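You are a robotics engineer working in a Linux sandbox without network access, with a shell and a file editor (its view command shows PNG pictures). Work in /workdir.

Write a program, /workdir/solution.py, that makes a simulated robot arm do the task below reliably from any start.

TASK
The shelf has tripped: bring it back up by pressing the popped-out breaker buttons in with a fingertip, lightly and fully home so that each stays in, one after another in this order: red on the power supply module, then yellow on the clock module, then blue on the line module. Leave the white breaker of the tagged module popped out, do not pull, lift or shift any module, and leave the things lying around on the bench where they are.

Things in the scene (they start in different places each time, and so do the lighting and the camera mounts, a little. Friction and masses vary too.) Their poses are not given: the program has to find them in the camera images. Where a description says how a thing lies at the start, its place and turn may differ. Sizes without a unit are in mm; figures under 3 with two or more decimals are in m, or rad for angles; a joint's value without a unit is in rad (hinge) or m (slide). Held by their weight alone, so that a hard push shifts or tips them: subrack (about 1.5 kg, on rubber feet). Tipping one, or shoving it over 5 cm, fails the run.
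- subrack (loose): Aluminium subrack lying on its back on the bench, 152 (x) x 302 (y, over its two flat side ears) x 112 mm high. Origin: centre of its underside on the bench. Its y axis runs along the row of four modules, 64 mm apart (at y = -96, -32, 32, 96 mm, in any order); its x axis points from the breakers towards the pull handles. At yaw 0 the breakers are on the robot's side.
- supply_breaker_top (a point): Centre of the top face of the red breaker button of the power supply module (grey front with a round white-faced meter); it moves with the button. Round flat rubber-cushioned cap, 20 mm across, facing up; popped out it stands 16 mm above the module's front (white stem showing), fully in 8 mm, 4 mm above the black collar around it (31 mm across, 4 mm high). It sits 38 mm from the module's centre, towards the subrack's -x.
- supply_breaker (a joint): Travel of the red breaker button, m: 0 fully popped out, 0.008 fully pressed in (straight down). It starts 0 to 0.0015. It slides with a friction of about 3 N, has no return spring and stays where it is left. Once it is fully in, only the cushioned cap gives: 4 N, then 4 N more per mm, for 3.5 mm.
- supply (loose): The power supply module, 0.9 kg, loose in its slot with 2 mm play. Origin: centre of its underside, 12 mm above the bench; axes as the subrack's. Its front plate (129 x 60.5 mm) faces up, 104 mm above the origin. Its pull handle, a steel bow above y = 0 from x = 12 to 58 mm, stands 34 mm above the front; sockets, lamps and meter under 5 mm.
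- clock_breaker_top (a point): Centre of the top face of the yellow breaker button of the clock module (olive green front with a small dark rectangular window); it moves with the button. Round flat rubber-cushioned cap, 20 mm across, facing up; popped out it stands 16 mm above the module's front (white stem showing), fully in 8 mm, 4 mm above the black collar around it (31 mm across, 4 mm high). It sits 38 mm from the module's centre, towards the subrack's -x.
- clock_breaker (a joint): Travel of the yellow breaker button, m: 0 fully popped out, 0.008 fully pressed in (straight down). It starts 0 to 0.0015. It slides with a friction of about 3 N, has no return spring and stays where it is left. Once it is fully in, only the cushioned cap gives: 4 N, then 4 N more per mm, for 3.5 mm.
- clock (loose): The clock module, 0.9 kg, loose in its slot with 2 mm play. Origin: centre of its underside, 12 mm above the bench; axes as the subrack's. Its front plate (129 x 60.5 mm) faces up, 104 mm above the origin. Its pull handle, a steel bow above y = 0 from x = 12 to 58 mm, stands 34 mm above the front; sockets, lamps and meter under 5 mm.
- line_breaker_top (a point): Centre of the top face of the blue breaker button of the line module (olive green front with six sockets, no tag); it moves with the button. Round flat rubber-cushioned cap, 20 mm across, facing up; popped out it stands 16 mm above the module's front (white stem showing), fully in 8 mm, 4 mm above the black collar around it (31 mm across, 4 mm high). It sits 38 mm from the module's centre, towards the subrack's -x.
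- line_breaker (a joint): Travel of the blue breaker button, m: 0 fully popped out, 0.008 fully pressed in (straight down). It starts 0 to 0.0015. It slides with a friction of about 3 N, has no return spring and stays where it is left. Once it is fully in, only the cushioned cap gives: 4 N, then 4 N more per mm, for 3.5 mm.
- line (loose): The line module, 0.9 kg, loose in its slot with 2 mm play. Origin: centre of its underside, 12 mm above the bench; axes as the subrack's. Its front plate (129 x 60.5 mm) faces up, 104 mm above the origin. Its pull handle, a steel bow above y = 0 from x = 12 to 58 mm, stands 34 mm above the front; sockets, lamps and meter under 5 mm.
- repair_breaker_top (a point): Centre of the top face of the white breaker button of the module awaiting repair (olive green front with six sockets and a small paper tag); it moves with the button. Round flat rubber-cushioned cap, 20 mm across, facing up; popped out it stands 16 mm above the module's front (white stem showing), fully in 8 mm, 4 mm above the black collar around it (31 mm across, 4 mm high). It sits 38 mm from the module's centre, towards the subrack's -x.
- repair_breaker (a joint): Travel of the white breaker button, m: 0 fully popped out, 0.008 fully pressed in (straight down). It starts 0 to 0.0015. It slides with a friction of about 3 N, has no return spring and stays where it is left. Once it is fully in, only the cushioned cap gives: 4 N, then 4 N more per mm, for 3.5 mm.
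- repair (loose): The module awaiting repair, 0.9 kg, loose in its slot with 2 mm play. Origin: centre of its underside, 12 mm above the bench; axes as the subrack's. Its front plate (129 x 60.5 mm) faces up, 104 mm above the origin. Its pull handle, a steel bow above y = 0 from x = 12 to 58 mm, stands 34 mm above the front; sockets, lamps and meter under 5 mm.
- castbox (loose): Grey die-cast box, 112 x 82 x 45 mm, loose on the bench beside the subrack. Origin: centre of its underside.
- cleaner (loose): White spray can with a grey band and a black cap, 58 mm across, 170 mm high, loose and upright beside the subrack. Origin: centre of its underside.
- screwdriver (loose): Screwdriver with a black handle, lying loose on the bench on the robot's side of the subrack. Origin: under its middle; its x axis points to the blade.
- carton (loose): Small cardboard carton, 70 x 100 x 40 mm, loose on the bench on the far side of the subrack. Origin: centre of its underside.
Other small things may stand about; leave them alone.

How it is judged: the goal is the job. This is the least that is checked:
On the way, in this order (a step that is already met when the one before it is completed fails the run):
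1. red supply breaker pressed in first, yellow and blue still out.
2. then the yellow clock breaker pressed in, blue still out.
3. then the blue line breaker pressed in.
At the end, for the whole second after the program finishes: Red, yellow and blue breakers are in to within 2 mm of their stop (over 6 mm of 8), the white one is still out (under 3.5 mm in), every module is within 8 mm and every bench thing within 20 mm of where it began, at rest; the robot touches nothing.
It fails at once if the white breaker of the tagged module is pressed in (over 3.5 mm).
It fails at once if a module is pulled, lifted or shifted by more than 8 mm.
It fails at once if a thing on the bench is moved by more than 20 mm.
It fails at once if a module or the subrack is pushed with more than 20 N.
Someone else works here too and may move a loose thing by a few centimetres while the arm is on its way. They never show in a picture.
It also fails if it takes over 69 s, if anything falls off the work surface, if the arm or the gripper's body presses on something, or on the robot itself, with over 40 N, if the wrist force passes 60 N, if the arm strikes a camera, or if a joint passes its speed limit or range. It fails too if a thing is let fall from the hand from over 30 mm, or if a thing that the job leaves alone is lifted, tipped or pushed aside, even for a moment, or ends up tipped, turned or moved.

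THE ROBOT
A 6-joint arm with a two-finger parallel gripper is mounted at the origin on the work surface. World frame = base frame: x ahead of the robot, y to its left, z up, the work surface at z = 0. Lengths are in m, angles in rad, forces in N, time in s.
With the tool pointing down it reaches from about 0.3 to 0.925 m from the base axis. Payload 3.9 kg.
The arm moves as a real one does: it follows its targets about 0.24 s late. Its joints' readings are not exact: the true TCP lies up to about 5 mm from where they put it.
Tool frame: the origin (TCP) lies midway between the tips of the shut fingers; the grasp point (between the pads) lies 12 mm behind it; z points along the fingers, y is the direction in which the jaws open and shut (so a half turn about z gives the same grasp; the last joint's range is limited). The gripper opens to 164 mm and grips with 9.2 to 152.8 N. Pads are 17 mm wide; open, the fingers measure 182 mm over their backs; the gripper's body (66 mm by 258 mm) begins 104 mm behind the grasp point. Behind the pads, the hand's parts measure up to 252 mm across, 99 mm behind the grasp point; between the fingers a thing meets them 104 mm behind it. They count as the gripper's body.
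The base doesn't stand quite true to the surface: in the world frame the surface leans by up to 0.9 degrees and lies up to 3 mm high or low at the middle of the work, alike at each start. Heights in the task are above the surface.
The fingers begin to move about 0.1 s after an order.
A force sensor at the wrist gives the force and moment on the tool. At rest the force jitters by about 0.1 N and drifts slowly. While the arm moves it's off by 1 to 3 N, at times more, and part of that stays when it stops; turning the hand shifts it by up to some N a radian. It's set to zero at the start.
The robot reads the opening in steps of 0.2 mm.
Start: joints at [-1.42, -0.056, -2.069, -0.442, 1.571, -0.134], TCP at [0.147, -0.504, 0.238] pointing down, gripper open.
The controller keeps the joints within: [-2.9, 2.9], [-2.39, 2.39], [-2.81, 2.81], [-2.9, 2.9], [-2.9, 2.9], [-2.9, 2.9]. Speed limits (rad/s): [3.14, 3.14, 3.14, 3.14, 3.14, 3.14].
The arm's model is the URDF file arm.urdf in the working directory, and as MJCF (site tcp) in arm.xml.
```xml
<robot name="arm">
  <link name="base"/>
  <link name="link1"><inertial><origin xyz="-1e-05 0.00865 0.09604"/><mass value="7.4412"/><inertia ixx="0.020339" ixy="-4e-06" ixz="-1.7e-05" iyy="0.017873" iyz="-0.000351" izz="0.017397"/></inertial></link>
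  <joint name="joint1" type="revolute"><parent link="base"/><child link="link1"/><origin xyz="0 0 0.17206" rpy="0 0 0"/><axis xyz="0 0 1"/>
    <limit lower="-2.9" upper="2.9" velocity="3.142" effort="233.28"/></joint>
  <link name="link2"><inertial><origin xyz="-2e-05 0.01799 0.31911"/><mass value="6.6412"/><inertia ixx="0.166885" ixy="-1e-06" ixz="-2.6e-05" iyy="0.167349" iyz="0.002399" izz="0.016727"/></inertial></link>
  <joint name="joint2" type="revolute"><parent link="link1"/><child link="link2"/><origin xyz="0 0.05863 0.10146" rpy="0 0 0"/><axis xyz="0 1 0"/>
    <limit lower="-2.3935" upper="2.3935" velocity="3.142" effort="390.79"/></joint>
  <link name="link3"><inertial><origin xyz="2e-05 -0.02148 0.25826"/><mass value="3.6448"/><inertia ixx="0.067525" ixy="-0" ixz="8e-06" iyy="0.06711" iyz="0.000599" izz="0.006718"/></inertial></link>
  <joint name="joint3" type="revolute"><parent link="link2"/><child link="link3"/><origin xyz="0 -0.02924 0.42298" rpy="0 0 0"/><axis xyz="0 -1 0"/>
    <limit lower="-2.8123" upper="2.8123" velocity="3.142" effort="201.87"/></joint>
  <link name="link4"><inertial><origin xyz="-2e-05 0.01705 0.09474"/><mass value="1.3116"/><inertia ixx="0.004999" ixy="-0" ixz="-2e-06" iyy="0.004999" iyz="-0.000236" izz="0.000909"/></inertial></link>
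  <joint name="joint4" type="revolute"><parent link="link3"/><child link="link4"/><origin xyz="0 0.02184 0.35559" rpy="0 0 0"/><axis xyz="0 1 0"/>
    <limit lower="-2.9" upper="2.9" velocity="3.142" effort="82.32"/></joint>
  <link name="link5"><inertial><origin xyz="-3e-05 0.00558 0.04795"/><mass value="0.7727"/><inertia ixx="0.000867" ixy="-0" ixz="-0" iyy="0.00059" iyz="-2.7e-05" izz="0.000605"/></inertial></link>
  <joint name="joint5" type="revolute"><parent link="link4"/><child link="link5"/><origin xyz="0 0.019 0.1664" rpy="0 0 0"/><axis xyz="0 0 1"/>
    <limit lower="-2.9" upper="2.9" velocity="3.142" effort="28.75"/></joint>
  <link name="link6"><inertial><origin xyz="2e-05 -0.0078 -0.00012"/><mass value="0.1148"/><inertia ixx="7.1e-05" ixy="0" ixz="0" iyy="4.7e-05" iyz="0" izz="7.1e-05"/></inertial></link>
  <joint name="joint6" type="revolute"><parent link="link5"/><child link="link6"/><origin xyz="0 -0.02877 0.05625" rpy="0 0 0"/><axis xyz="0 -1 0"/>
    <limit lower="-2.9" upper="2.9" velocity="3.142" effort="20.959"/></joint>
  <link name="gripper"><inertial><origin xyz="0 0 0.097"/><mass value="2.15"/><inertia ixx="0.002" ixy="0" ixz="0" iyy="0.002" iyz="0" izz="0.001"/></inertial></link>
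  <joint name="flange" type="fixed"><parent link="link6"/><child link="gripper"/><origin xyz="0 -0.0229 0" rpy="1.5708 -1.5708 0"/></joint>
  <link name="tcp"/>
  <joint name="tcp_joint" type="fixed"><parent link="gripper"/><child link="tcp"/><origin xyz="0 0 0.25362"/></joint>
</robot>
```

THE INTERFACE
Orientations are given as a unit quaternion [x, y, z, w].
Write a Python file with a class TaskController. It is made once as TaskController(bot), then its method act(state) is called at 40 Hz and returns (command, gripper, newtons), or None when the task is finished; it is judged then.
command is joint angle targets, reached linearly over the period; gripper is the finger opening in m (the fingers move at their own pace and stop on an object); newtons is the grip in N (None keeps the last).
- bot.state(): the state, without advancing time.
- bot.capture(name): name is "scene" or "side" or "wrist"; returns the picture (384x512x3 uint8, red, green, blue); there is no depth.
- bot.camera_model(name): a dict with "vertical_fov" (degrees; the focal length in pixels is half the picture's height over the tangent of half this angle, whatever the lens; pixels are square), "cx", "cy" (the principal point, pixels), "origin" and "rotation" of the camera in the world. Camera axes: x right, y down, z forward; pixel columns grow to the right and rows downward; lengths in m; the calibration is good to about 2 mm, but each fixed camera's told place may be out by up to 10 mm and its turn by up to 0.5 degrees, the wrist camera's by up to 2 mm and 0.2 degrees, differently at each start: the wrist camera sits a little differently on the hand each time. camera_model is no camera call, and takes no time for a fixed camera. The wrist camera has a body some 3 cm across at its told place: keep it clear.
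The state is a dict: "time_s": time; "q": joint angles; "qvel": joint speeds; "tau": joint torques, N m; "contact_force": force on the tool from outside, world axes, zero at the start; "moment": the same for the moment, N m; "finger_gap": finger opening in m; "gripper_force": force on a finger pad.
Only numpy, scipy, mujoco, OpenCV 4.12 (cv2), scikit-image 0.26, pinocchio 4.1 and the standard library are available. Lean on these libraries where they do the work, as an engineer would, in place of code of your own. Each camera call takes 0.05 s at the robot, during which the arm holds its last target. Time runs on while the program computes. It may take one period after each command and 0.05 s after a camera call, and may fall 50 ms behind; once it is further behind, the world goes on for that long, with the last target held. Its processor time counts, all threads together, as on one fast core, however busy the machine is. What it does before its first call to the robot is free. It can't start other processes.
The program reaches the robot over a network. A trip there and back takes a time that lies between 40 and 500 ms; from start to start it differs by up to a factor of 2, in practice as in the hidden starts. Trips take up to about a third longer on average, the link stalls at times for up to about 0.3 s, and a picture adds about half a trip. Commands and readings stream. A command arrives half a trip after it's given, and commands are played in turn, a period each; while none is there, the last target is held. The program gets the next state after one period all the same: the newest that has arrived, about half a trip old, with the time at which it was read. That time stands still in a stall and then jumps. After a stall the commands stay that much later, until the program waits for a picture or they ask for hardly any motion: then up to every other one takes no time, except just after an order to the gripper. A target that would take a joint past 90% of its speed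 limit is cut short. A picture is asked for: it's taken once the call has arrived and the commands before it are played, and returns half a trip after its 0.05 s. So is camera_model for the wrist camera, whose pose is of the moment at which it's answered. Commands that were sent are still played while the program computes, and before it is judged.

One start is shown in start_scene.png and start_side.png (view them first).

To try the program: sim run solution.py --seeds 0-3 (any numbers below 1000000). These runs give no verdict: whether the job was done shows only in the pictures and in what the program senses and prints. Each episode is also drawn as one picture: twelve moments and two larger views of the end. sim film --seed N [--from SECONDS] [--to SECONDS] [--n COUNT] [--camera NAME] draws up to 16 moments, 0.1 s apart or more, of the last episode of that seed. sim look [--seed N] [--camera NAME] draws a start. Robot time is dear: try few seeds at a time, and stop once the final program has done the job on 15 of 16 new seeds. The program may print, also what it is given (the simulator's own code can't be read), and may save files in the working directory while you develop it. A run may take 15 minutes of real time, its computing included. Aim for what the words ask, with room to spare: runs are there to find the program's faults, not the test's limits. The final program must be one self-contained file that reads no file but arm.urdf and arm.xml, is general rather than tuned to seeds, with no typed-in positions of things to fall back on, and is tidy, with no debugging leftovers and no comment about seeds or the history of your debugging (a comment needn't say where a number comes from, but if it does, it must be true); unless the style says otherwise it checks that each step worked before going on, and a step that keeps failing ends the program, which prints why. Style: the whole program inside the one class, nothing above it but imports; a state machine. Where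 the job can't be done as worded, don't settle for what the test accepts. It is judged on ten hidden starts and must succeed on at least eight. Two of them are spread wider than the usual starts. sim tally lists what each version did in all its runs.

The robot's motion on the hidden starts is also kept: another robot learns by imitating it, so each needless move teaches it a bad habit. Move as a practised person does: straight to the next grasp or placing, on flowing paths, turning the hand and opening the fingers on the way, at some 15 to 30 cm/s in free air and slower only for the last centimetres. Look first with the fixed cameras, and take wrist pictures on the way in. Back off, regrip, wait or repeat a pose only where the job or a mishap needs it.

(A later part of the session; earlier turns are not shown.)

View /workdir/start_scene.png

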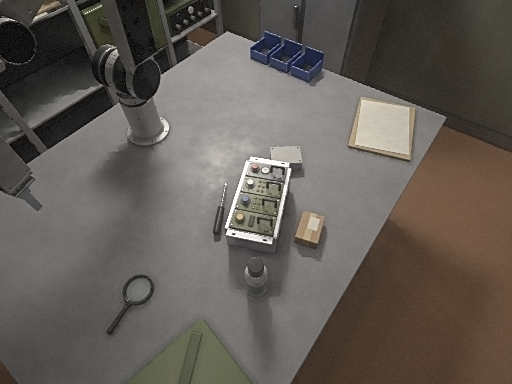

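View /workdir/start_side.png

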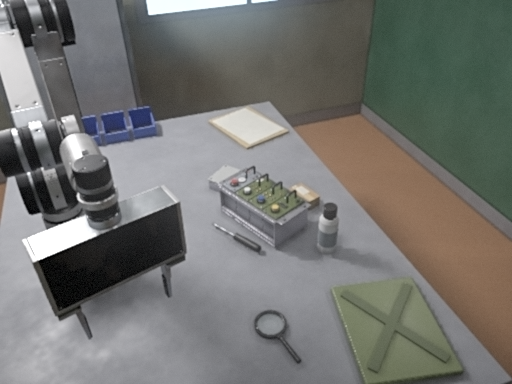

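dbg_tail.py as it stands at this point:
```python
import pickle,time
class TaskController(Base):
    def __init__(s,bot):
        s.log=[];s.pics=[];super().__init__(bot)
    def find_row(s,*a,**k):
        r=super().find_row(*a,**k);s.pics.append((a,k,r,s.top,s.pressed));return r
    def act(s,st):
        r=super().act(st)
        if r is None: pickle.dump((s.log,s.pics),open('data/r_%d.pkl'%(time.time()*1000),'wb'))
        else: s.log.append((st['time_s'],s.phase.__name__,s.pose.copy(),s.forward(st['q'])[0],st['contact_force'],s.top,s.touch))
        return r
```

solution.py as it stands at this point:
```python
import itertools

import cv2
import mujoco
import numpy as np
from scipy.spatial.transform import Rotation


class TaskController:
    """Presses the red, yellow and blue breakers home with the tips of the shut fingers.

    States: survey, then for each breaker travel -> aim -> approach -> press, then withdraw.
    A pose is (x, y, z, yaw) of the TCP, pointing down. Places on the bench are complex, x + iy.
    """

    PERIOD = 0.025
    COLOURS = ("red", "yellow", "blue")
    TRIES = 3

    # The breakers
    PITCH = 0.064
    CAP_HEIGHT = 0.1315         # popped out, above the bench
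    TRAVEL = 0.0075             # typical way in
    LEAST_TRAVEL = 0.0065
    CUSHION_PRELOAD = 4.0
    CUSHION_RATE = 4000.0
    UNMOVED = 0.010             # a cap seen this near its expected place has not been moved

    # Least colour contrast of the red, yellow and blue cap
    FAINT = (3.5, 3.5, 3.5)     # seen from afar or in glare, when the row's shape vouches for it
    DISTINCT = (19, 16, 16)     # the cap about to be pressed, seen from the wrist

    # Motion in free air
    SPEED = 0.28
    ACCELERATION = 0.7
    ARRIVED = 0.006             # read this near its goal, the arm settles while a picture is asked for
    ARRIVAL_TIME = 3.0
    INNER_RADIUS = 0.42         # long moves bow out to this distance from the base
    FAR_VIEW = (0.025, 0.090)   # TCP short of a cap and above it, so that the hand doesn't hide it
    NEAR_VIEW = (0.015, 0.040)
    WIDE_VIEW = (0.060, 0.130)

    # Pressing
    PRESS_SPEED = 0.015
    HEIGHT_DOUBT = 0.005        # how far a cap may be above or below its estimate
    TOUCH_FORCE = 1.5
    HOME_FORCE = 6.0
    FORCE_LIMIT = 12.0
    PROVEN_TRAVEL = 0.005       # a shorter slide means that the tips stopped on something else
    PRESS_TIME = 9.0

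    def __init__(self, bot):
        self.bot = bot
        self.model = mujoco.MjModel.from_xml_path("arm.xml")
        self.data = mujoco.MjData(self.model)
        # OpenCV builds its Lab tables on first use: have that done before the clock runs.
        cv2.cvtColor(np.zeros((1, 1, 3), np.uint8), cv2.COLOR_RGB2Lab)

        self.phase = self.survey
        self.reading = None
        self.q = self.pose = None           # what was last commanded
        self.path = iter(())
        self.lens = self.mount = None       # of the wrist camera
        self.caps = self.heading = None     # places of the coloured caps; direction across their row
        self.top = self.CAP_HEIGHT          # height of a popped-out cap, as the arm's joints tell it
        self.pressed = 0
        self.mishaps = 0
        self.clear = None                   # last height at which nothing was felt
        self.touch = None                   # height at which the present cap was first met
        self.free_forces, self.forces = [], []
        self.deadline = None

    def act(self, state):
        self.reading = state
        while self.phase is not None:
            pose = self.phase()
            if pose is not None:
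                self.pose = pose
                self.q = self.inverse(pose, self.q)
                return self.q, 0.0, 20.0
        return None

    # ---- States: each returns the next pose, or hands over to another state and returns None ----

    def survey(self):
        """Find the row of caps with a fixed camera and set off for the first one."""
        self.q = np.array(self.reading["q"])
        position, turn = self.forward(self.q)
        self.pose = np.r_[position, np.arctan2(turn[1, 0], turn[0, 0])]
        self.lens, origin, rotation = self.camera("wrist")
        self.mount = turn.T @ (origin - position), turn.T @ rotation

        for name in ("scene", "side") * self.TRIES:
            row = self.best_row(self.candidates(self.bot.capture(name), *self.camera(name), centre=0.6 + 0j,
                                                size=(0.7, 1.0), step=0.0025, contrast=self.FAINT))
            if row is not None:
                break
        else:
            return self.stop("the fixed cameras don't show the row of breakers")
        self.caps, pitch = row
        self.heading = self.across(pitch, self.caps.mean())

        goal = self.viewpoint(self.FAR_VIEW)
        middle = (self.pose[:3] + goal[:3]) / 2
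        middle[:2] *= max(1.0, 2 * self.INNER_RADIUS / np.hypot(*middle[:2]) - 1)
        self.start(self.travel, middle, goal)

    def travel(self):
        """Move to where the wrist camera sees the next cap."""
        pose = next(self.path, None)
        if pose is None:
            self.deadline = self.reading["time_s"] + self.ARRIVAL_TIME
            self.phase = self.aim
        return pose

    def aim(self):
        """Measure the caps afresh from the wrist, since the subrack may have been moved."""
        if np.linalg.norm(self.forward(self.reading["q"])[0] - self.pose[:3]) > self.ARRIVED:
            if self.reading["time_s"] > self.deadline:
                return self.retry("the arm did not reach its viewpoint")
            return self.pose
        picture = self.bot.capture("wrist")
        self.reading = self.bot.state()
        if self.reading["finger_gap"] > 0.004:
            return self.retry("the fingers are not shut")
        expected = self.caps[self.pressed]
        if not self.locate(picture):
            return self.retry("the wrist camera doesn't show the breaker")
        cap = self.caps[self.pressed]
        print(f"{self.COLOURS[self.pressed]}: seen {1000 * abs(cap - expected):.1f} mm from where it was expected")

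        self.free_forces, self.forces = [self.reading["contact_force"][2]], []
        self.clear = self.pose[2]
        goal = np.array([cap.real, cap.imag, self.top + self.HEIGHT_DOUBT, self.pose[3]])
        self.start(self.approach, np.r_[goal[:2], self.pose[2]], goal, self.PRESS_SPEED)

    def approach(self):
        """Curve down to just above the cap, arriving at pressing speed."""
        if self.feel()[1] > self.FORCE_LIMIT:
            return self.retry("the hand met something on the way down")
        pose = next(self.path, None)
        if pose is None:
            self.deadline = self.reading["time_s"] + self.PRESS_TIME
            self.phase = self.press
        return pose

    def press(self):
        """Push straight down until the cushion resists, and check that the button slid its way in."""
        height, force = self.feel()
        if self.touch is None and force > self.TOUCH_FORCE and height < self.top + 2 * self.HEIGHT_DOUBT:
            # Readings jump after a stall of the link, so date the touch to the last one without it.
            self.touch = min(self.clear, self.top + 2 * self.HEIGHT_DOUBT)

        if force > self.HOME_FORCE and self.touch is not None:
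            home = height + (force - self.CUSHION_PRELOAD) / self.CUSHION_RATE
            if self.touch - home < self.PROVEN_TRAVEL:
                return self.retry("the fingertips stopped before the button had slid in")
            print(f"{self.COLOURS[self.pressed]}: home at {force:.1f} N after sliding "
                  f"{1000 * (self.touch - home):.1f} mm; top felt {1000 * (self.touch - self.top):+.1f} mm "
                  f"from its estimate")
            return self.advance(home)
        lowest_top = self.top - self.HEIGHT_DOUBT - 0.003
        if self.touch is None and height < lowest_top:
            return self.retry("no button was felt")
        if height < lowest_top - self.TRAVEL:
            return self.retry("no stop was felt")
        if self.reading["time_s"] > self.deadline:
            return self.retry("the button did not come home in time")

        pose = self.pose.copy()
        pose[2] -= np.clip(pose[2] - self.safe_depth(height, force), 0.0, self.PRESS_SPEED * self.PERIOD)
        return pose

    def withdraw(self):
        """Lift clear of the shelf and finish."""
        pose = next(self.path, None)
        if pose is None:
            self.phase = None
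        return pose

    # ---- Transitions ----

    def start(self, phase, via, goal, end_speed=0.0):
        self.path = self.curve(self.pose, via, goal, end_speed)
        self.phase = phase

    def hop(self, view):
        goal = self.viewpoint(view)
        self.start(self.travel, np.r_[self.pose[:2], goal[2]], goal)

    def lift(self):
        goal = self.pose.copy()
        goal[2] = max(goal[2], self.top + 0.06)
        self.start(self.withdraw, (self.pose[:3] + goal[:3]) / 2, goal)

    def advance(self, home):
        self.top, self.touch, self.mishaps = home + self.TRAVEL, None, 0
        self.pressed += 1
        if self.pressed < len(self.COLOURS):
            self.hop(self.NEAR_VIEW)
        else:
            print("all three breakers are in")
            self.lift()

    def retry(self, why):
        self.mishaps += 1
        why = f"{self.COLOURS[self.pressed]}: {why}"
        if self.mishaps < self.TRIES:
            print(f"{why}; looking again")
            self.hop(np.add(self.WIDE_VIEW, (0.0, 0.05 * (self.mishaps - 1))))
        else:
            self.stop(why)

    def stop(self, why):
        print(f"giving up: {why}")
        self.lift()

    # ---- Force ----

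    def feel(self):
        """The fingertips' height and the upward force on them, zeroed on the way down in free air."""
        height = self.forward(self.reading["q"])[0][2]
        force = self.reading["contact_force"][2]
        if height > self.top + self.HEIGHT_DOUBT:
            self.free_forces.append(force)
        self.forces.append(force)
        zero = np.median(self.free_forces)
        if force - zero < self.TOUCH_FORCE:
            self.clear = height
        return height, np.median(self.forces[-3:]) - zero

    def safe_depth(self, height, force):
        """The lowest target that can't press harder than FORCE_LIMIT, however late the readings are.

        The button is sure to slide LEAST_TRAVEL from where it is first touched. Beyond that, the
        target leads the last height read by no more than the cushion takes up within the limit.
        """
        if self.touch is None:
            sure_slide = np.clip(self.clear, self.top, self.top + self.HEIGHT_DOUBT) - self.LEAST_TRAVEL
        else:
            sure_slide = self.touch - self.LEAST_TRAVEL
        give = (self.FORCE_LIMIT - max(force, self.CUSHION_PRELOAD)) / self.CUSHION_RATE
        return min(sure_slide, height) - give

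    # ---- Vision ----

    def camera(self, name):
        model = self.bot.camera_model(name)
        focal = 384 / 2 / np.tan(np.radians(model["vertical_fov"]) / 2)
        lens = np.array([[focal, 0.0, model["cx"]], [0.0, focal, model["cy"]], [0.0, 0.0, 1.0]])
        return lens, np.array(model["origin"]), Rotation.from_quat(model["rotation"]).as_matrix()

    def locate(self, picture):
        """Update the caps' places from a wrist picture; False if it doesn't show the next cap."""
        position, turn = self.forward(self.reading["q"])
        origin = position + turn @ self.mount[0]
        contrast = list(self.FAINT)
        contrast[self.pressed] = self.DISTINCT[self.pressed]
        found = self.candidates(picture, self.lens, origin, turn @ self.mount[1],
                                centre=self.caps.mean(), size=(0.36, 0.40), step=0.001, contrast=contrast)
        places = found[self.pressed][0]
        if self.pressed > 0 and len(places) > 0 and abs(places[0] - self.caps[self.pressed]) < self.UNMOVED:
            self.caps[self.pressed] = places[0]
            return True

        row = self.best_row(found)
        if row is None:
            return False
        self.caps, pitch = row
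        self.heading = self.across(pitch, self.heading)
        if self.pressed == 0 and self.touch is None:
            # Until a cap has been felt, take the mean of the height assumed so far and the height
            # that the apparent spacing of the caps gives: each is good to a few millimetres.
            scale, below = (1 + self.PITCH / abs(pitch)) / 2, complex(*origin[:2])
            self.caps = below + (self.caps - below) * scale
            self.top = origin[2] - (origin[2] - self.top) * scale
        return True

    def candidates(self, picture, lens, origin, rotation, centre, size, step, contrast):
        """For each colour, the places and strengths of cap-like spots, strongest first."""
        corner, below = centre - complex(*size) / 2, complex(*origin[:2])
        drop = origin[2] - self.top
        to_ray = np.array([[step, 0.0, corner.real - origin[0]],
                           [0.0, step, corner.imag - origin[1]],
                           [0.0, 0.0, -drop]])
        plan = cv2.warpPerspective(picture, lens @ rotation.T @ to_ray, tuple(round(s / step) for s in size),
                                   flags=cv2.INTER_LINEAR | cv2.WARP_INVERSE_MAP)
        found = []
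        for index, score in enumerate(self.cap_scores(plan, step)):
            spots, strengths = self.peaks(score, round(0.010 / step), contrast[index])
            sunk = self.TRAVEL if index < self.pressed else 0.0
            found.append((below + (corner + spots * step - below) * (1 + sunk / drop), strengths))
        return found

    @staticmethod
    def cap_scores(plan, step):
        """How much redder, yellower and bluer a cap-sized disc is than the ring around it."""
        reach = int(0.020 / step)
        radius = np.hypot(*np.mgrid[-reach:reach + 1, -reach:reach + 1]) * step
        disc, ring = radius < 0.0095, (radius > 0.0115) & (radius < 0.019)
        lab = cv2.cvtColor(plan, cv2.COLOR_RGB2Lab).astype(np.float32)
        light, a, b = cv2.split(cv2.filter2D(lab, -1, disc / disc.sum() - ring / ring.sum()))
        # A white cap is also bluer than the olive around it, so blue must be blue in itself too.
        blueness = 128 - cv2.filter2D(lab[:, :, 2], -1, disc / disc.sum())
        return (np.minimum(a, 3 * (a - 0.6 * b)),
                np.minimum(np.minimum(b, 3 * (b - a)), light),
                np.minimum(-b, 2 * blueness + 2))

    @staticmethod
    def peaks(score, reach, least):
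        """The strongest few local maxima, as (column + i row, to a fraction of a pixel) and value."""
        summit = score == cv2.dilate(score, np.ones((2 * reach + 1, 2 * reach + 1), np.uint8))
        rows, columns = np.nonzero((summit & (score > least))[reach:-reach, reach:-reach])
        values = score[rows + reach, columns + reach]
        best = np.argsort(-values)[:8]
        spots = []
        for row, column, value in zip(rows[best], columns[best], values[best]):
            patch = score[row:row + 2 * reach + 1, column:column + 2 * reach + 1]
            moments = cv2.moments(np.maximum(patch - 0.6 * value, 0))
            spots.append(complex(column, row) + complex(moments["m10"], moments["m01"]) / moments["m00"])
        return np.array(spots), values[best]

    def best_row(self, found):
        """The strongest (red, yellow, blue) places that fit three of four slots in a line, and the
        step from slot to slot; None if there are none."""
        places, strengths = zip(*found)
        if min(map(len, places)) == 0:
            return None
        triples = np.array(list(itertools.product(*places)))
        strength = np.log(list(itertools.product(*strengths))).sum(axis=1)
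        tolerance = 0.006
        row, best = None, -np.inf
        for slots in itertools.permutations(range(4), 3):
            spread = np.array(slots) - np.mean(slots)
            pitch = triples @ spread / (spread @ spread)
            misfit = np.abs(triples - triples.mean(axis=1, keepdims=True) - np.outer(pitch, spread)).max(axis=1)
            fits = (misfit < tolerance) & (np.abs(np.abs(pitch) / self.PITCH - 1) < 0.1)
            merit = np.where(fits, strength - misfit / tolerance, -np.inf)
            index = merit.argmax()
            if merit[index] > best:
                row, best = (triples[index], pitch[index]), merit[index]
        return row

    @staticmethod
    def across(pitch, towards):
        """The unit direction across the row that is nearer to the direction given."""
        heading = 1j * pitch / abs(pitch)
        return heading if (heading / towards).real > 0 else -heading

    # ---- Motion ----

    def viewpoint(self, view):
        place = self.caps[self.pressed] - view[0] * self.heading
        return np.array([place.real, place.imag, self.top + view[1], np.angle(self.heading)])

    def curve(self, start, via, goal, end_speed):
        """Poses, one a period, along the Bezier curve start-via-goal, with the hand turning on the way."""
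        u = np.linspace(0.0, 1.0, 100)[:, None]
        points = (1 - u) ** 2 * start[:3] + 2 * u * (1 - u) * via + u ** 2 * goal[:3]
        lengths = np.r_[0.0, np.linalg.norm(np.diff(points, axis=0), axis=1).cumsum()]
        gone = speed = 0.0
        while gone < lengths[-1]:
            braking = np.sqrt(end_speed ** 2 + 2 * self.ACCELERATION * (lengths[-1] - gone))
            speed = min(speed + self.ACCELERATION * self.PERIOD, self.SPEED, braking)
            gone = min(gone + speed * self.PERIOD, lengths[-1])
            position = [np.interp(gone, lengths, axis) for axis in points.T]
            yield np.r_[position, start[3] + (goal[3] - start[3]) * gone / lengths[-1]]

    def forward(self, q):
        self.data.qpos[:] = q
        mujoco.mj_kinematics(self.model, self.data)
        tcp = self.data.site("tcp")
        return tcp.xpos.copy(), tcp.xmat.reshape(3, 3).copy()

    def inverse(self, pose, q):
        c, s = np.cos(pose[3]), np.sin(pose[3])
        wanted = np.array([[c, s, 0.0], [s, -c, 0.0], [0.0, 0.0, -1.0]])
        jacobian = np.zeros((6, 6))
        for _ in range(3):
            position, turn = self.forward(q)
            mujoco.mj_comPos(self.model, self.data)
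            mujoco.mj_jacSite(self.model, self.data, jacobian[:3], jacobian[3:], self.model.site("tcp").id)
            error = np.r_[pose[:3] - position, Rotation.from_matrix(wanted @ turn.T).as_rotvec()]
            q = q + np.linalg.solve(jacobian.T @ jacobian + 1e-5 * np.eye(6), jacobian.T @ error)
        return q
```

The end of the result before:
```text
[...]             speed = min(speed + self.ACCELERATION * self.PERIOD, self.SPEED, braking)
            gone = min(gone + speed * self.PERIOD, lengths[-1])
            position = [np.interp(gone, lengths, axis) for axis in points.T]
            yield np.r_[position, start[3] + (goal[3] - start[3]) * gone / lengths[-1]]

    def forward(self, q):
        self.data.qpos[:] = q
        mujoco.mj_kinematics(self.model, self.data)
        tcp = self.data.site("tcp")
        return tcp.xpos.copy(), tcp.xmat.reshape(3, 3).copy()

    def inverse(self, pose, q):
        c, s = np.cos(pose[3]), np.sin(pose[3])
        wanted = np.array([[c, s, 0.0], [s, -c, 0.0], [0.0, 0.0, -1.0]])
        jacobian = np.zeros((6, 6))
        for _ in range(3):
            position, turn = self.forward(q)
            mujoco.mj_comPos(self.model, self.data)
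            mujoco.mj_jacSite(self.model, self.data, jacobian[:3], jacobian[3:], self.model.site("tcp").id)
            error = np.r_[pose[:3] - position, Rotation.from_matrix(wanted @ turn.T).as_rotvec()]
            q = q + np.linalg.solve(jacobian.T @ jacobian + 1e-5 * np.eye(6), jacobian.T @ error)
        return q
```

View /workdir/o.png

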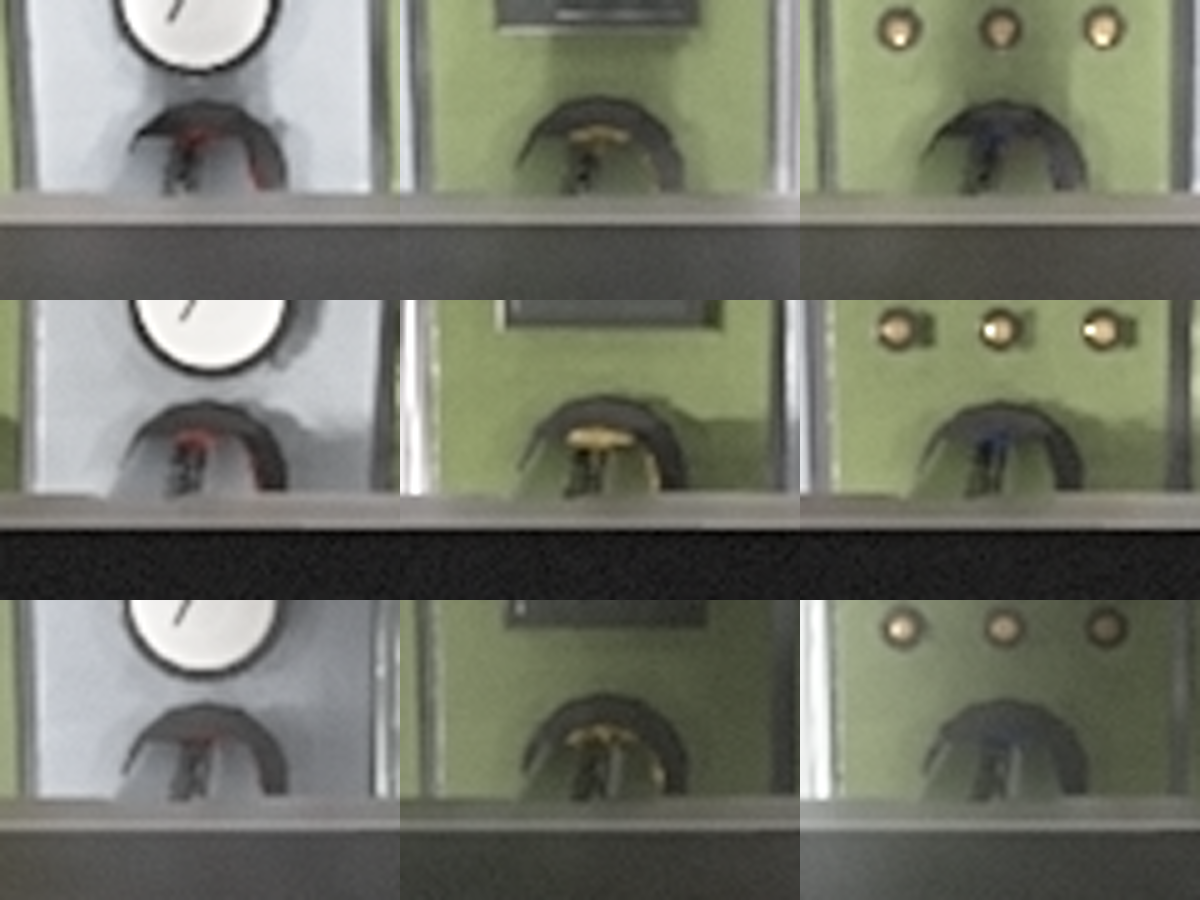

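```bash
cd /workdir; python - <<'E'
s=open('solution.py').read()
def rep(a,b):
    global s
    assert s.count(a)==1,a
    s=s.replace(a,b)
rep('''            print(f"{self.COLOURS[self.pressed]}: home at {force:.1f} N after sliding "
                  f"{1000 * (self.touch - home):.1f} mm; top felt {1000 * (self.touch - self.top):+.1f} mm "
                  f"from its estimate")
''','''            print(f"{self.COLOURS[self.pressed]}: home after sliding {1000 * (self.touch - home):.1f} mm")
''')
rep('''            row = self.best_row(self.candidates(self.bot.capture(name), *self.camera(name), centre=0.6 + 0j,
                                                size=(0.7, 1.0), step=0.0025, contrast=self.FAINT))
''','''            row = self.best_row(self.candidates(self.bot.capture(name), *self.camera(name), *self.WORKSPACE,
                                                step=0.0025, contrast=self.FAINT))
''')
rep('''    TRIES = 3
''','''    TRIES = 3
    WORKSPACE = (0.6 + 0j, (0.7, 1.0))      # centre and size of the area searched, within the arm's reach
''')
rep("    ARRIVED = 0.006             # read this near its goal, the arm settles while a picture is asked for","    ARRIVED = 0.007             # from this near its goal, the arm settles while a picture is asked for")
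rep('''"""The lowest target that can't press harder than FORCE_LIMIT, however late the readings are.''','''"""The lowest target that keeps the push within FORCE_LIMIT even when the readings are late.''')
open('solution.py','w').write(s)
E
sim run solution.py --seeds 5000-5007
```

```text
seed 5000: ran (15.32 s)
  peaks (forces smoothed over 0.04 s; joint_speed as a share of its limit): {'wrist_N': 9.72, 'joint_speed': 0.24}
  printed:
    red: seen 20.0 mm from where it was expected
    red: home after sliding 8.1 mm
    yellow: seen 1.8 mm from where it was expected
    yellow: home after sliding 7.1 mm
    blue: seen 3.1 mm from where it was expected
    blue: home after sliding 6.9 mm
    all three breakers are in
seed 5001: ran (16.13 s)
  peaks (forces smoothed over 0.04 s; joint_speed as a share of its limit): {'wrist_N': 9.55, 'joint_speed': 0.24}
  printed:
    red: seen 20.2 mm from where it was expected
    red: home after sliding 7.0 mm
    yellow: seen 1.6 mm from where it was expected
    yellow: home after sliding 8.4 mm
    blue: seen 3.2 mm from where it was expected
    blue: home after sliding 7.0 mm
    all three breakers are in
seed 5002: ran (15.51 s)
  peaks (forces smoothed over 0.04 s; joint_speed as a share of its limit): {'wrist_N': 10.0, 'joint_speed': 0.24}
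  printed:
    red: seen 5.7 mm from where it was expected
    red: home after sliding 7.2 mm
    yellow: seen 0.6 mm from where it was expected
    yellow: home after sliding 6.8 mm
    blue: seen 2.5 mm from where it was expected
    blue: home after sliding 7.3 mm
    all three breakers are in
seed 5003: ran (8.17 s)
  peaks (forces smoothed over 0.04 s; joint_speed as a share of its limit): {'wrist_N': 1.51, 'joint_speed': 0.18}
  printed:
    red: the wrist camera doesn't show the breaker; looking again
    red: the wrist camera doesn't show the breaker; looking again
    giving up: red: the wrist camera doesn't show the breaker
seed 5004: ran (16.22 s)
  peaks (forces smoothed over 0.04 s; joint_speed as a share of its limit): {'wrist_N': 9.88, 'joint_speed': 0.21}
  printed:
    red: seen 16.4 mm from where it was expected
    red: home after sliding 7.8 mm
    yellow: seen 2.3 mm from where it was expected
    yellow: home after sliding 7.2 mm
    blue: seen 0.9 mm from where it was expected
    blue: home after sliding 8.2 mm
    all three breakers are in
seed 5005: ran (16.3 s)
  peaks (forces smoothed over 0.04 s; joint_speed as a share of its limit): {'wrist_N': 9.3, 'joint_speed': 0.21}
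  printed:
    red: seen 15.5 mm from where it was expected
    red: home after sliding 7.8 mm
    yellow: seen 2.6 mm from where it was expected
    yellow: home after sliding 7.1 mm
    blue: seen 1.3 mm from where it was expected
    blue: home after sliding 8.0 mm
    all three breakers are in
seed 5006: ran (17.28 s)
  peaks (forces smoothed over 0.04 s; joint_speed as a share of its limit): {'wrist_N': 9.33, 'joint_speed': 0.21}
  printed:
    red: seen 6.7 mm from where it was expected
    red: home after sliding 6.9 mm
    yellow: seen 1.3 mm from where it was expected
    yellow: home after sliding 7.1 mm
    blue: seen 1.9 mm from where it was expected
    blue: home after sliding 7.4 mm
    all three breakers are in
seed 5007: ran (15.81 s)
  peaks (forces smoothed over 0.04 s; joint_speed as a share of its limit): {'wrist_N': 9.45, 'joint_speed': 0.24}
  printed:
    red: seen 4.9 mm from where it was expected
    red: home after sliding 7.3 mm
    yellow: seen 4.0 mm from where it was expected
    yellow: home after sliding 7.5 mm
    blue: seen 0.8 mm from where it was expected
    blue: home after sliding 7.9 mm
    all three breakers are in
seed 5000 drawn, picture: /workdir/pics/film_35_5000.png
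seed 5001 drawn, picture: /workdir/pics/film_35_5001.png
seed 5002 drawn, picture: /workdir/pics/film_35_5002.png
seed 5003 drawn, picture: /workdir/pics/film_35_5003.png
seed 5004 drawn, picture: /workdir/pics/film_35_5004.png
seed 5005 drawn, picture: /workdir/pics/film_35_5005.png
seed 5006 drawn, picture: /workdir/pics/film_35_5006.png
seed 5007 drawn, picture: /workdir/pics/film_35_5007.png
8 run
```

View /workdir/pics/film_35_5003.png

```bash
cd /workdir; sed -i 's/def find_row/def candidates/; s/super().find_row/super().candidates/' dbg_tail.py; (sed 's/^class TaskController/class Base/' solution.py; cat dbg_tail.py) > dbg.py; sim run dbg.py --seeds 5003; cat > g.py <<'E'
import pickle,glob,cv2,numpy as np
from solution import *
np.set_printoptions(precision=3,suppress=True,linewidth=200)
T=TaskController(None);I=[]
for a,k,r,T.top,T.pressed in pickle.load(open(sorted(glob.glob('data/r_*'))[-1],'rb'))[1]:
    F=T.candidates(*a,**{**k,'contrast':T.FAINT});print(T.best_row(F));I.append(a[0][...,::-1])
    for f in F: print('  ',f[0][:4],f[1][:4])
cv2.imwrite('o.png',np.vstack([np.hstack(I[:2]),np.hstack(I[2:4])]))
E
python g.py
```

View /workdir/o.png

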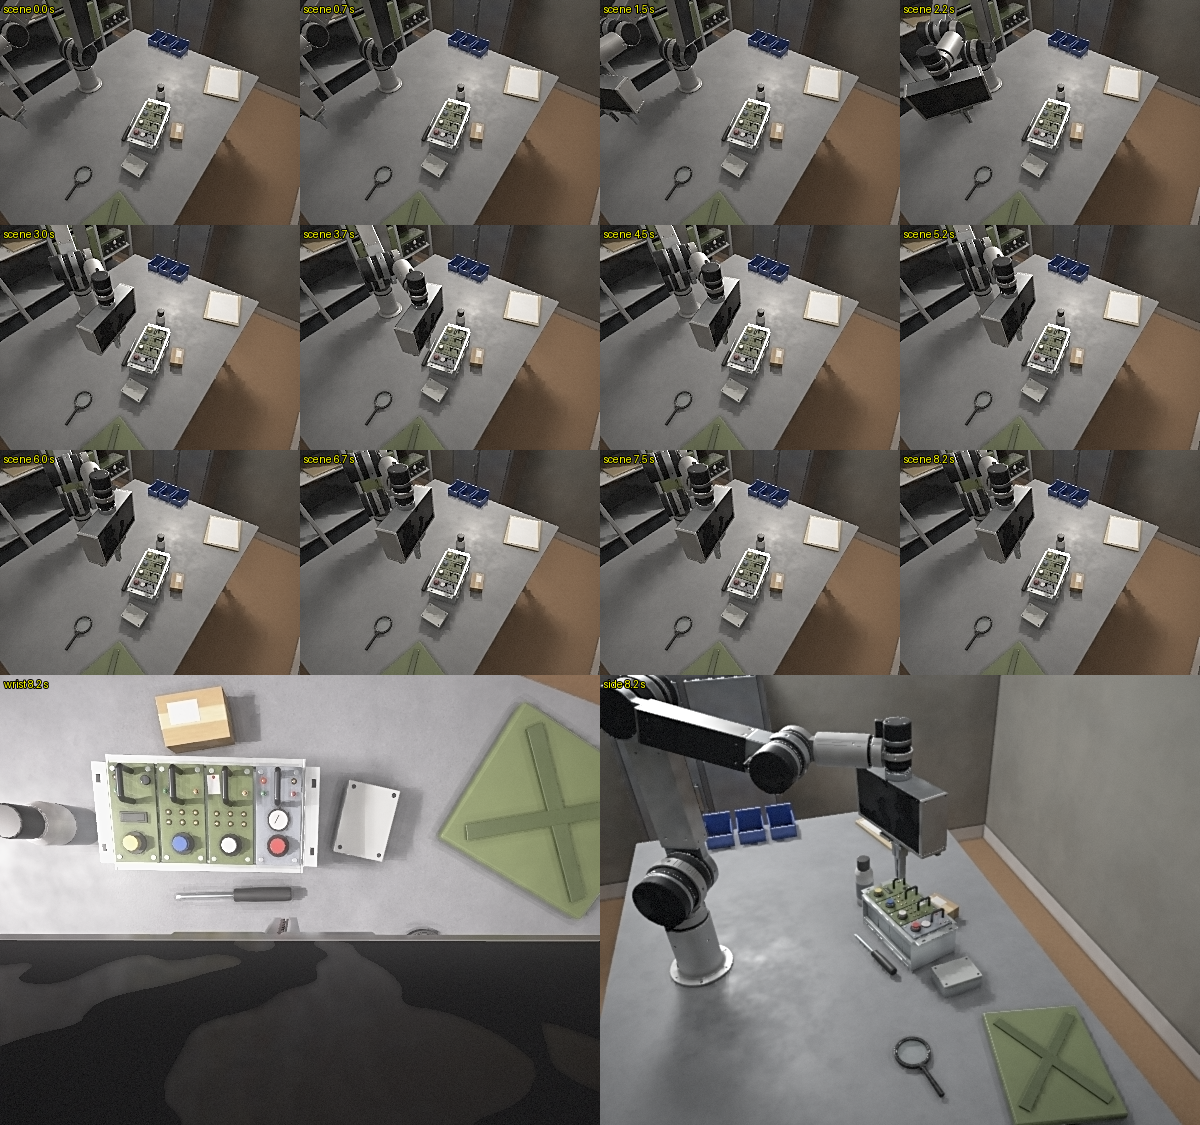

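```text
seed 5003: ran (8.17 s)
  peaks (forces smoothed over 0.04 s; joint_speed as a share of its limit): {'wrist_N': 1.51, 'joint_speed': 0.18}
  printed:
    red: the wrist camera doesn't show the breaker; looking again
    red: the wrist camera doesn't show the breaker; looking again
    giving up: red: the wrist camera doesn't show the breaker
seed 5003 drawn, picture: /workdir/pics/film_36_5003.png
1 run
(array([0.585-0.176j, 0.528+0.007j, 0.55 -0.056j]), np.complex128(-0.018606513670833106+0.0609152749258134j))
   [0.585-0.176j 0.552-0.057j 0.572-0.121j] [14.619  4.152  3.644]
   [0.528+0.007j 0.84 -0.465j 0.731+0.278j 0.724+0.294j] [7.922 6.426 4.983 4.798]
   [0.55-0.056j] [13.448]
(array([0.629-0.063j, 0.669-0.006j, 0.568-0.176j]), np.complex128(-0.03318386130435777-0.05643389142162634j))
   [0.577-0.158j 0.544-0.038j 0.649-0.118j 0.561-0.1j  ] [34.398  9.971  7.139  5.358]
   [0.669-0.006j 0.699+0.009j 0.692-0.059j 0.677-0.023j] [12.574 11.177  9.783  9.179]
   [0.543-0.037j 0.582-0.137j 0.564-0.142j 0.568-0.176j] [34.319  7.188  6.826  4.223]
(array([0.626-0.063j, 0.663-0.004j, 0.564-0.175j]), np.complex128(-0.03274001188951508-0.05699891851644409j))
   [0.575-0.159j 0.542-0.038j 0.647-0.119j 0.559-0.1j  ] [32.904 10.824  6.697  5.395]
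   [0.695+0.014j 0.713-0.035j 0.663-0.004j 0.553-0.021j] [13.707 12.822 12.13   9.315]
   [0.542-0.038j 0.58 -0.137j 0.563-0.142j 0.614-0.127j] [36.239  7.274  6.833  5.916]
(array([0.543-0.038j, 0.665+0.002j, 0.718+0.027j]), np.complex128(0.05877314975870285+0.02134172267970948j))
   [0.576-0.159j 0.543-0.038j 0.648-0.118j 0.559-0.1j  ] [31.155 10.788  6.781  5.273]
   [0.665+0.002j 0.697+0.017j 0.689-0.056j 0.552-0.019j] [11.599 10.744  9.453  9.032]
   [0.542-0.037j 0.58 -0.137j 0.563-0.142j 0.615-0.126j] [36.074  6.635  6.423  5.739]
```

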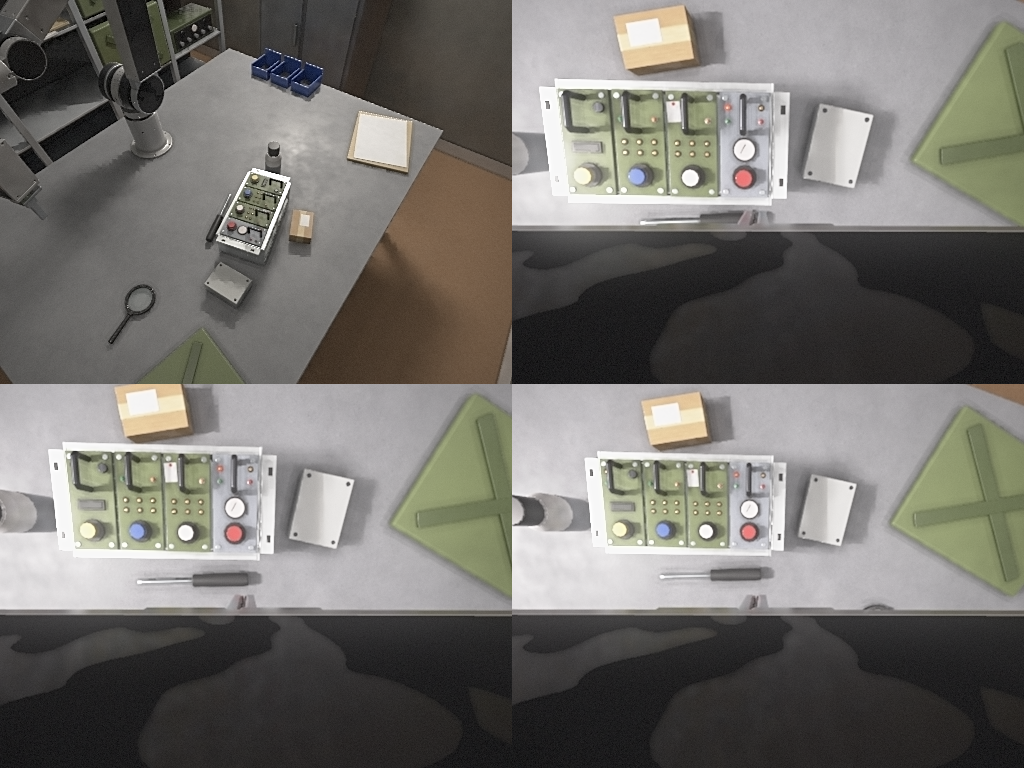

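```bash
cd /workdir; cat > t2.py <<'E'
import pickle,glob,cv2,numpy as np,time
from solution import *
class B:
    def camera_model(s,n): return s.m
b=B();T=TaskController(b);O=TaskController(b)
def cs(plan,step):
    reach=int(.015/step);radius=np.hypot(*np.mgrid[-reach:reach+1,-reach:reach+1])*step
    disc,ring=radius<.009,(radius>.011)&(radius<.015)
    lab=cv2.cvtColor(plan,cv2.COLOR_RGB2Lab).astype('f4')
    _,a,b=cv2.split(cv2.filter2D(lab,-1,disc/disc.sum())-128)
    c=np.maximum(cv2.filter2D(plan.max(2).astype('f4'),-1,disc/disc.sum()-ring/ring.sum()),0)
    return [np.sqrt(np.maximum(h,0)*c/3) for h in (np.minimum(a,3*(a-.6*b)),np.minimum(b-4,-4*a+12),-b-2)]
T.cap_scores=cs
ds=[pickle.load(open(f,'rb')) for f in sorted(glob.glob('data/p_*'))]
L=[(d[n],d[n+'_m']) for n in('side','scene') for d in ds]+[(cv2.imread(f)[...,::-1].copy(),ds[3]['scene_m']) for f in sorted(glob.glob('data/scene_*'))]
def show(F,r): 
    if r is None: return None,[f[1][:2].round().tolist() for f in F]
    I=[np.argmin(abs(f[0]-x)) for f,x in zip(F,r[0])]
    return r[0].mean().round(3),[(int(i),int(f[1][i]),int(np.r_[np.delete(f[1],i),0][0])) for f,i in zip(F,I)]
for im,b.m in L:
    F=T.candidates(im,*T.camera(0),.6+0j,(.7,1.),.0025,T.FAINT);print(*show(F,T.best_row(F)))
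for f in sorted(glob.glob('data/r_*')):
    for a,k,r,T.top,T.pressed in pickle.load(open(f,'rb'))[1]:
        F=T.candidates(*a,**{**k,'contrast':T.FAINT});print(k['step'],T.pressed,*show(F,T.best_row(F)))
E
python t2.py
```

```text
(0.581+0.002j) [(0, 11, 6), (0, 25, 10), (0, 14, 12)]
(0.557-0.103j) [(0, 11, 6), (1, 9, 9), (3, 9, 12)]
(0.601-0.147j) [(0, 12, 4), (0, 20, 8), (0, 9, 6)]
(0.556-0.084j) [(0, 10, 4), (0, 15, 9), (0, 9, 6)]
(0.59+0.013j) [(0, 16, 5), (0, 30, 11), (0, 13, 3)]
(0.561-0.093j) [(0, 12, 3), (0, 21, 12), (0, 9, 0)]
(0.604-0.14j) [(0, 14, 4), (0, 21, 9), (0, 10, 0)]
(0.549-0.088j) [(0, 11, 6), (0, 24, 12), (0, 12, 0)]
(0.536-0.033j) [(0, 10, 4), (0, 21, 9), (0, 10, 0)]
(0.519+0.08j) [(0, 10, 5), (0, 24, 9), (0, 11, 0)]
(0.564+0.1j) [(0, 10, 7), (0, 23, 10), (0, 7, 0)]
(0.552+0.022j) [(0, 11, 3), (0, 24, 10), (0, 9, 7)]
(0.543-0.149j) [(0, 14, 4), (0, 19, 7), (0, 8, 4)]
(0.545+0.127j) [(0, 10, 9), (0, 28, 10), (6, 10, 13)]
(0.435+0.062j) [(0, 13, 0), (0, 21, 11), (0, 9, 5)]
(0.561-0.026j) [(0, 13, 6), (0, 21, 11), (0, 8, 7)]
(0.507+0.017j) [(0, 10, 4), (0, 26, 9), (0, 11, 0)]
(0.538+0.071j) [(1, 7, 8), (0, 20, 11), (2, 7, 11)]
(0.485-0.092j) [(0, 12, 8), (0, 25, 10), (2, 11, 15)]
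(0.5+0.02j) [(0, 10, 5), (0, 20, 9), (3, 6, 10)]
(0.522-0.15j) [(0, 12, 5), (0, 23, 9), (0, 12, 0)]
(0.496+0.001j) [(1, 7, 7), (0, 21, 8), (0, 10, 0)]
(0.587-0.058j) [(0, 12, 6), (0, 24, 12), (0, 12, 8)]
(0.597-0.176j) [(0, 16, 5), (0, 20, 11), (0, 11, 0)]
(0.589-0.074j) [(0, 16, 3), (0, 27, 9), (0, 7, 0)]
(0.594-0.125j) [(0, 16, 6), (0, 25, 12), (0, 14, 0)]
(0.531+0.048j) [(0, 11, 4), (0, 18, 9), (0, 7, 5)]
(0.497+0j) [(0, 11, 6), (0, 25, 9), (1, 6, 9)]
(0.502+0.007j) [(0, 12, 8), (0, 26, 10), (2, 12, 15)]
(0.567-0.015j) [(0, 12, 5), (0, 21, 10), (0, 10, 4)]
(0.441+0.104j) [(7, 7, 10), (0, 24, 8), (0, 8, 0)]
(0.438+0.038j) [(0, 7, 6), (0, 24, 11), (0, 8, 0)]
(0.557-0.009j) [(0, 11, 5), (0, 14, 9), (0, 10, 5)]
(0.528+0.028j) [(0, 11, 10), (0, 26, 12), (0, 9, 7)]
(0.57-0.113j) [(0, 13, 7), (0, 29, 12), (4, 10, 15)]
(0.636-0.123j) [(0, 16, 6), (0, 22, 8), (0, 10, 5)]
(0.621-0.102j) [(0, 13, 5), (0, 29, 9), (0, 13, 0)]
(0.475+0.092j) [(1, 8, 8), (0, 21, 8), (6, 6, 13)]
0.0025 0 (0.604-0.14j) [(0, 14, 4), (0, 21, 10), (0, 10, 0)]
0.001 0 (0.607-0.137j) [(0, 42, 19), (0, 42, 13), (0, 35, 3)]
0.001 1 (0.605-0.14j) [(0, 42, 16), (0, 45, 15), (0, 30, 3)]
0.001 2 (0.604-0.137j) [(0, 34, 20), (0, 40, 13), (0, 36, 3)]
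0.0025 0 (0.59+0.013j) [(0, 16, 5), (0, 30, 11), (0, 14, 3)]
0.001 0 (0.579+0.024j) [(0, 39, 19), (0, 42, 11), (0, 36, 4)]
0.001 1 (0.579+0.02j) [(0, 42, 20), (0, 45, 15), (0, 39, 6)]
0.001 2 (0.577+0.023j) [(0, 41, 21), (0, 44, 13), (0, 39, 5)]
0.0025 0 (0.549-0.088j) [(0, 11, 7), (0, 24, 12), (0, 12, 0)]
0.001 0 (0.545-0.087j) [(0, 41, 20), (0, 44, 15), (0, 37, 4)]
0.001 1 (0.543-0.092j) [(0, 40, 22), (0, 46, 17), (0, 40, 4)]
0.001 2 (0.544-0.092j) [(0, 36, 23), (0, 44, 17), (0, 40, 4)]
0.0025 0 (0.468-0.162j) [(0, 15, 4), (0, 26, 9), (0, 10, 0)]
0.001 0 (0.462-0.146j) [(0, 33, 13), (0, 38, 13), (0, 27, 0)]
0.001 1 (0.459-0.144j) [(0, 27, 12), (0, 44, 13), (0, 25, 0)]
0.001 2 (0.459-0.147j) [(0, 31, 14), (0, 43, 11), (0, 28, 0)]
0.0025 0 (0.575-0.028j) [(0, 12, 5), (0, 26, 11), (0, 9, 0)]
0.001 0 (0.581-0.027j) [(0, 37, 7), (0, 39, 16), (0, 19, 3)]
0.001 1 (0.578-0.025j) [(0, 25, 10), (0, 42, 15), (0, 24, 0)]
0.001 2 (0.578-0.024j) [(0, 34, 20), (0, 42, 14), (0, 38, 0)]
0.0025 0 (0.599-0.058j) [(0, 15, 7), (0, 28, 9), (0, 11, 0)]
0.001 0 (0.592-0.058j) [(0, 37, 13), (0, 40, 14), (0, 29, 0)]
0.001 1 (0.589-0.06j) [(0, 35, 12), (0, 40, 15), (0, 28, 0)]
0.001 2 (0.589-0.056j) [(0, 36, 18), (0, 40, 13), (0, 36, 0)]
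0.0025 0 (0.606+0.103j) [(0, 12, 5), (0, 19, 9), (0, 11, 0)]
0.001 0 (0.6+0.105j) [(0, 41, 19), (0, 32, 15), (0, 38, 4)]
0.001 1 (0.596+0.107j) [(0, 28, 16), (0, 46, 14), (0, 29, 3)]
0.001 2 (0.598+0.104j) [(0, 32, 23), (0, 41, 14), (0, 42, 4)]
0.0025 0 (0.621+0.061j) [(0, 12, 4), (0, 28, 12), (0, 12, 0)]
0.001 0 (0.612+0.071j) [(0, 33, 18), (0, 33, 13), (0, 37, 0)]
0.001 1 (0.61+0.067j) [(0, 30, 13), (0, 43, 20), (0, 29, 4)]
0.001 2 (0.611+0.07j) [(0, 30, 19), (0, 38, 14), (0, 37, 4)]
0.0025 0 (0.578+0.123j) [(0, 15, 4), (0, 21, 11), (0, 8, 0)]
0.001 0 (0.585+0.123j) [(0, 41, 14), (0, 25, 10), (0, 27, 3)]
0.001 1 (0.585+0.117j) [(1, 11, 13), (0, 44, 17), (0, 27, 0)]
0.001 1 (0.585+0.12j) [(0, 25, 15), (0, 44, 18), (0, 31, 0)]
0.001 1 (0.585+0.12j) [(0, 28, 15), (0, 44, 16), (0, 32, 0)]
0.001 2 (0.584+0.121j) [(0, 39, 18), (0, 28, 16), (0, 35, 4)]
0.0025 0 (0.554-0.075j) [(0, 16, 4), (0, 23, 10), (0, 10, 7)]
0.001 0 (0.548-0.057j) [(0, 37, 12), (4, 12, 14), (0, 25, 4)]
0.001 0 (0.547-0.058j) [(0, 36, 13), (0, 17, 14), (0, 27, 3)]
0.001 0 (0.548-0.057j) [(0, 36, 13), (0, 20, 14), (0, 27, 3)]
```

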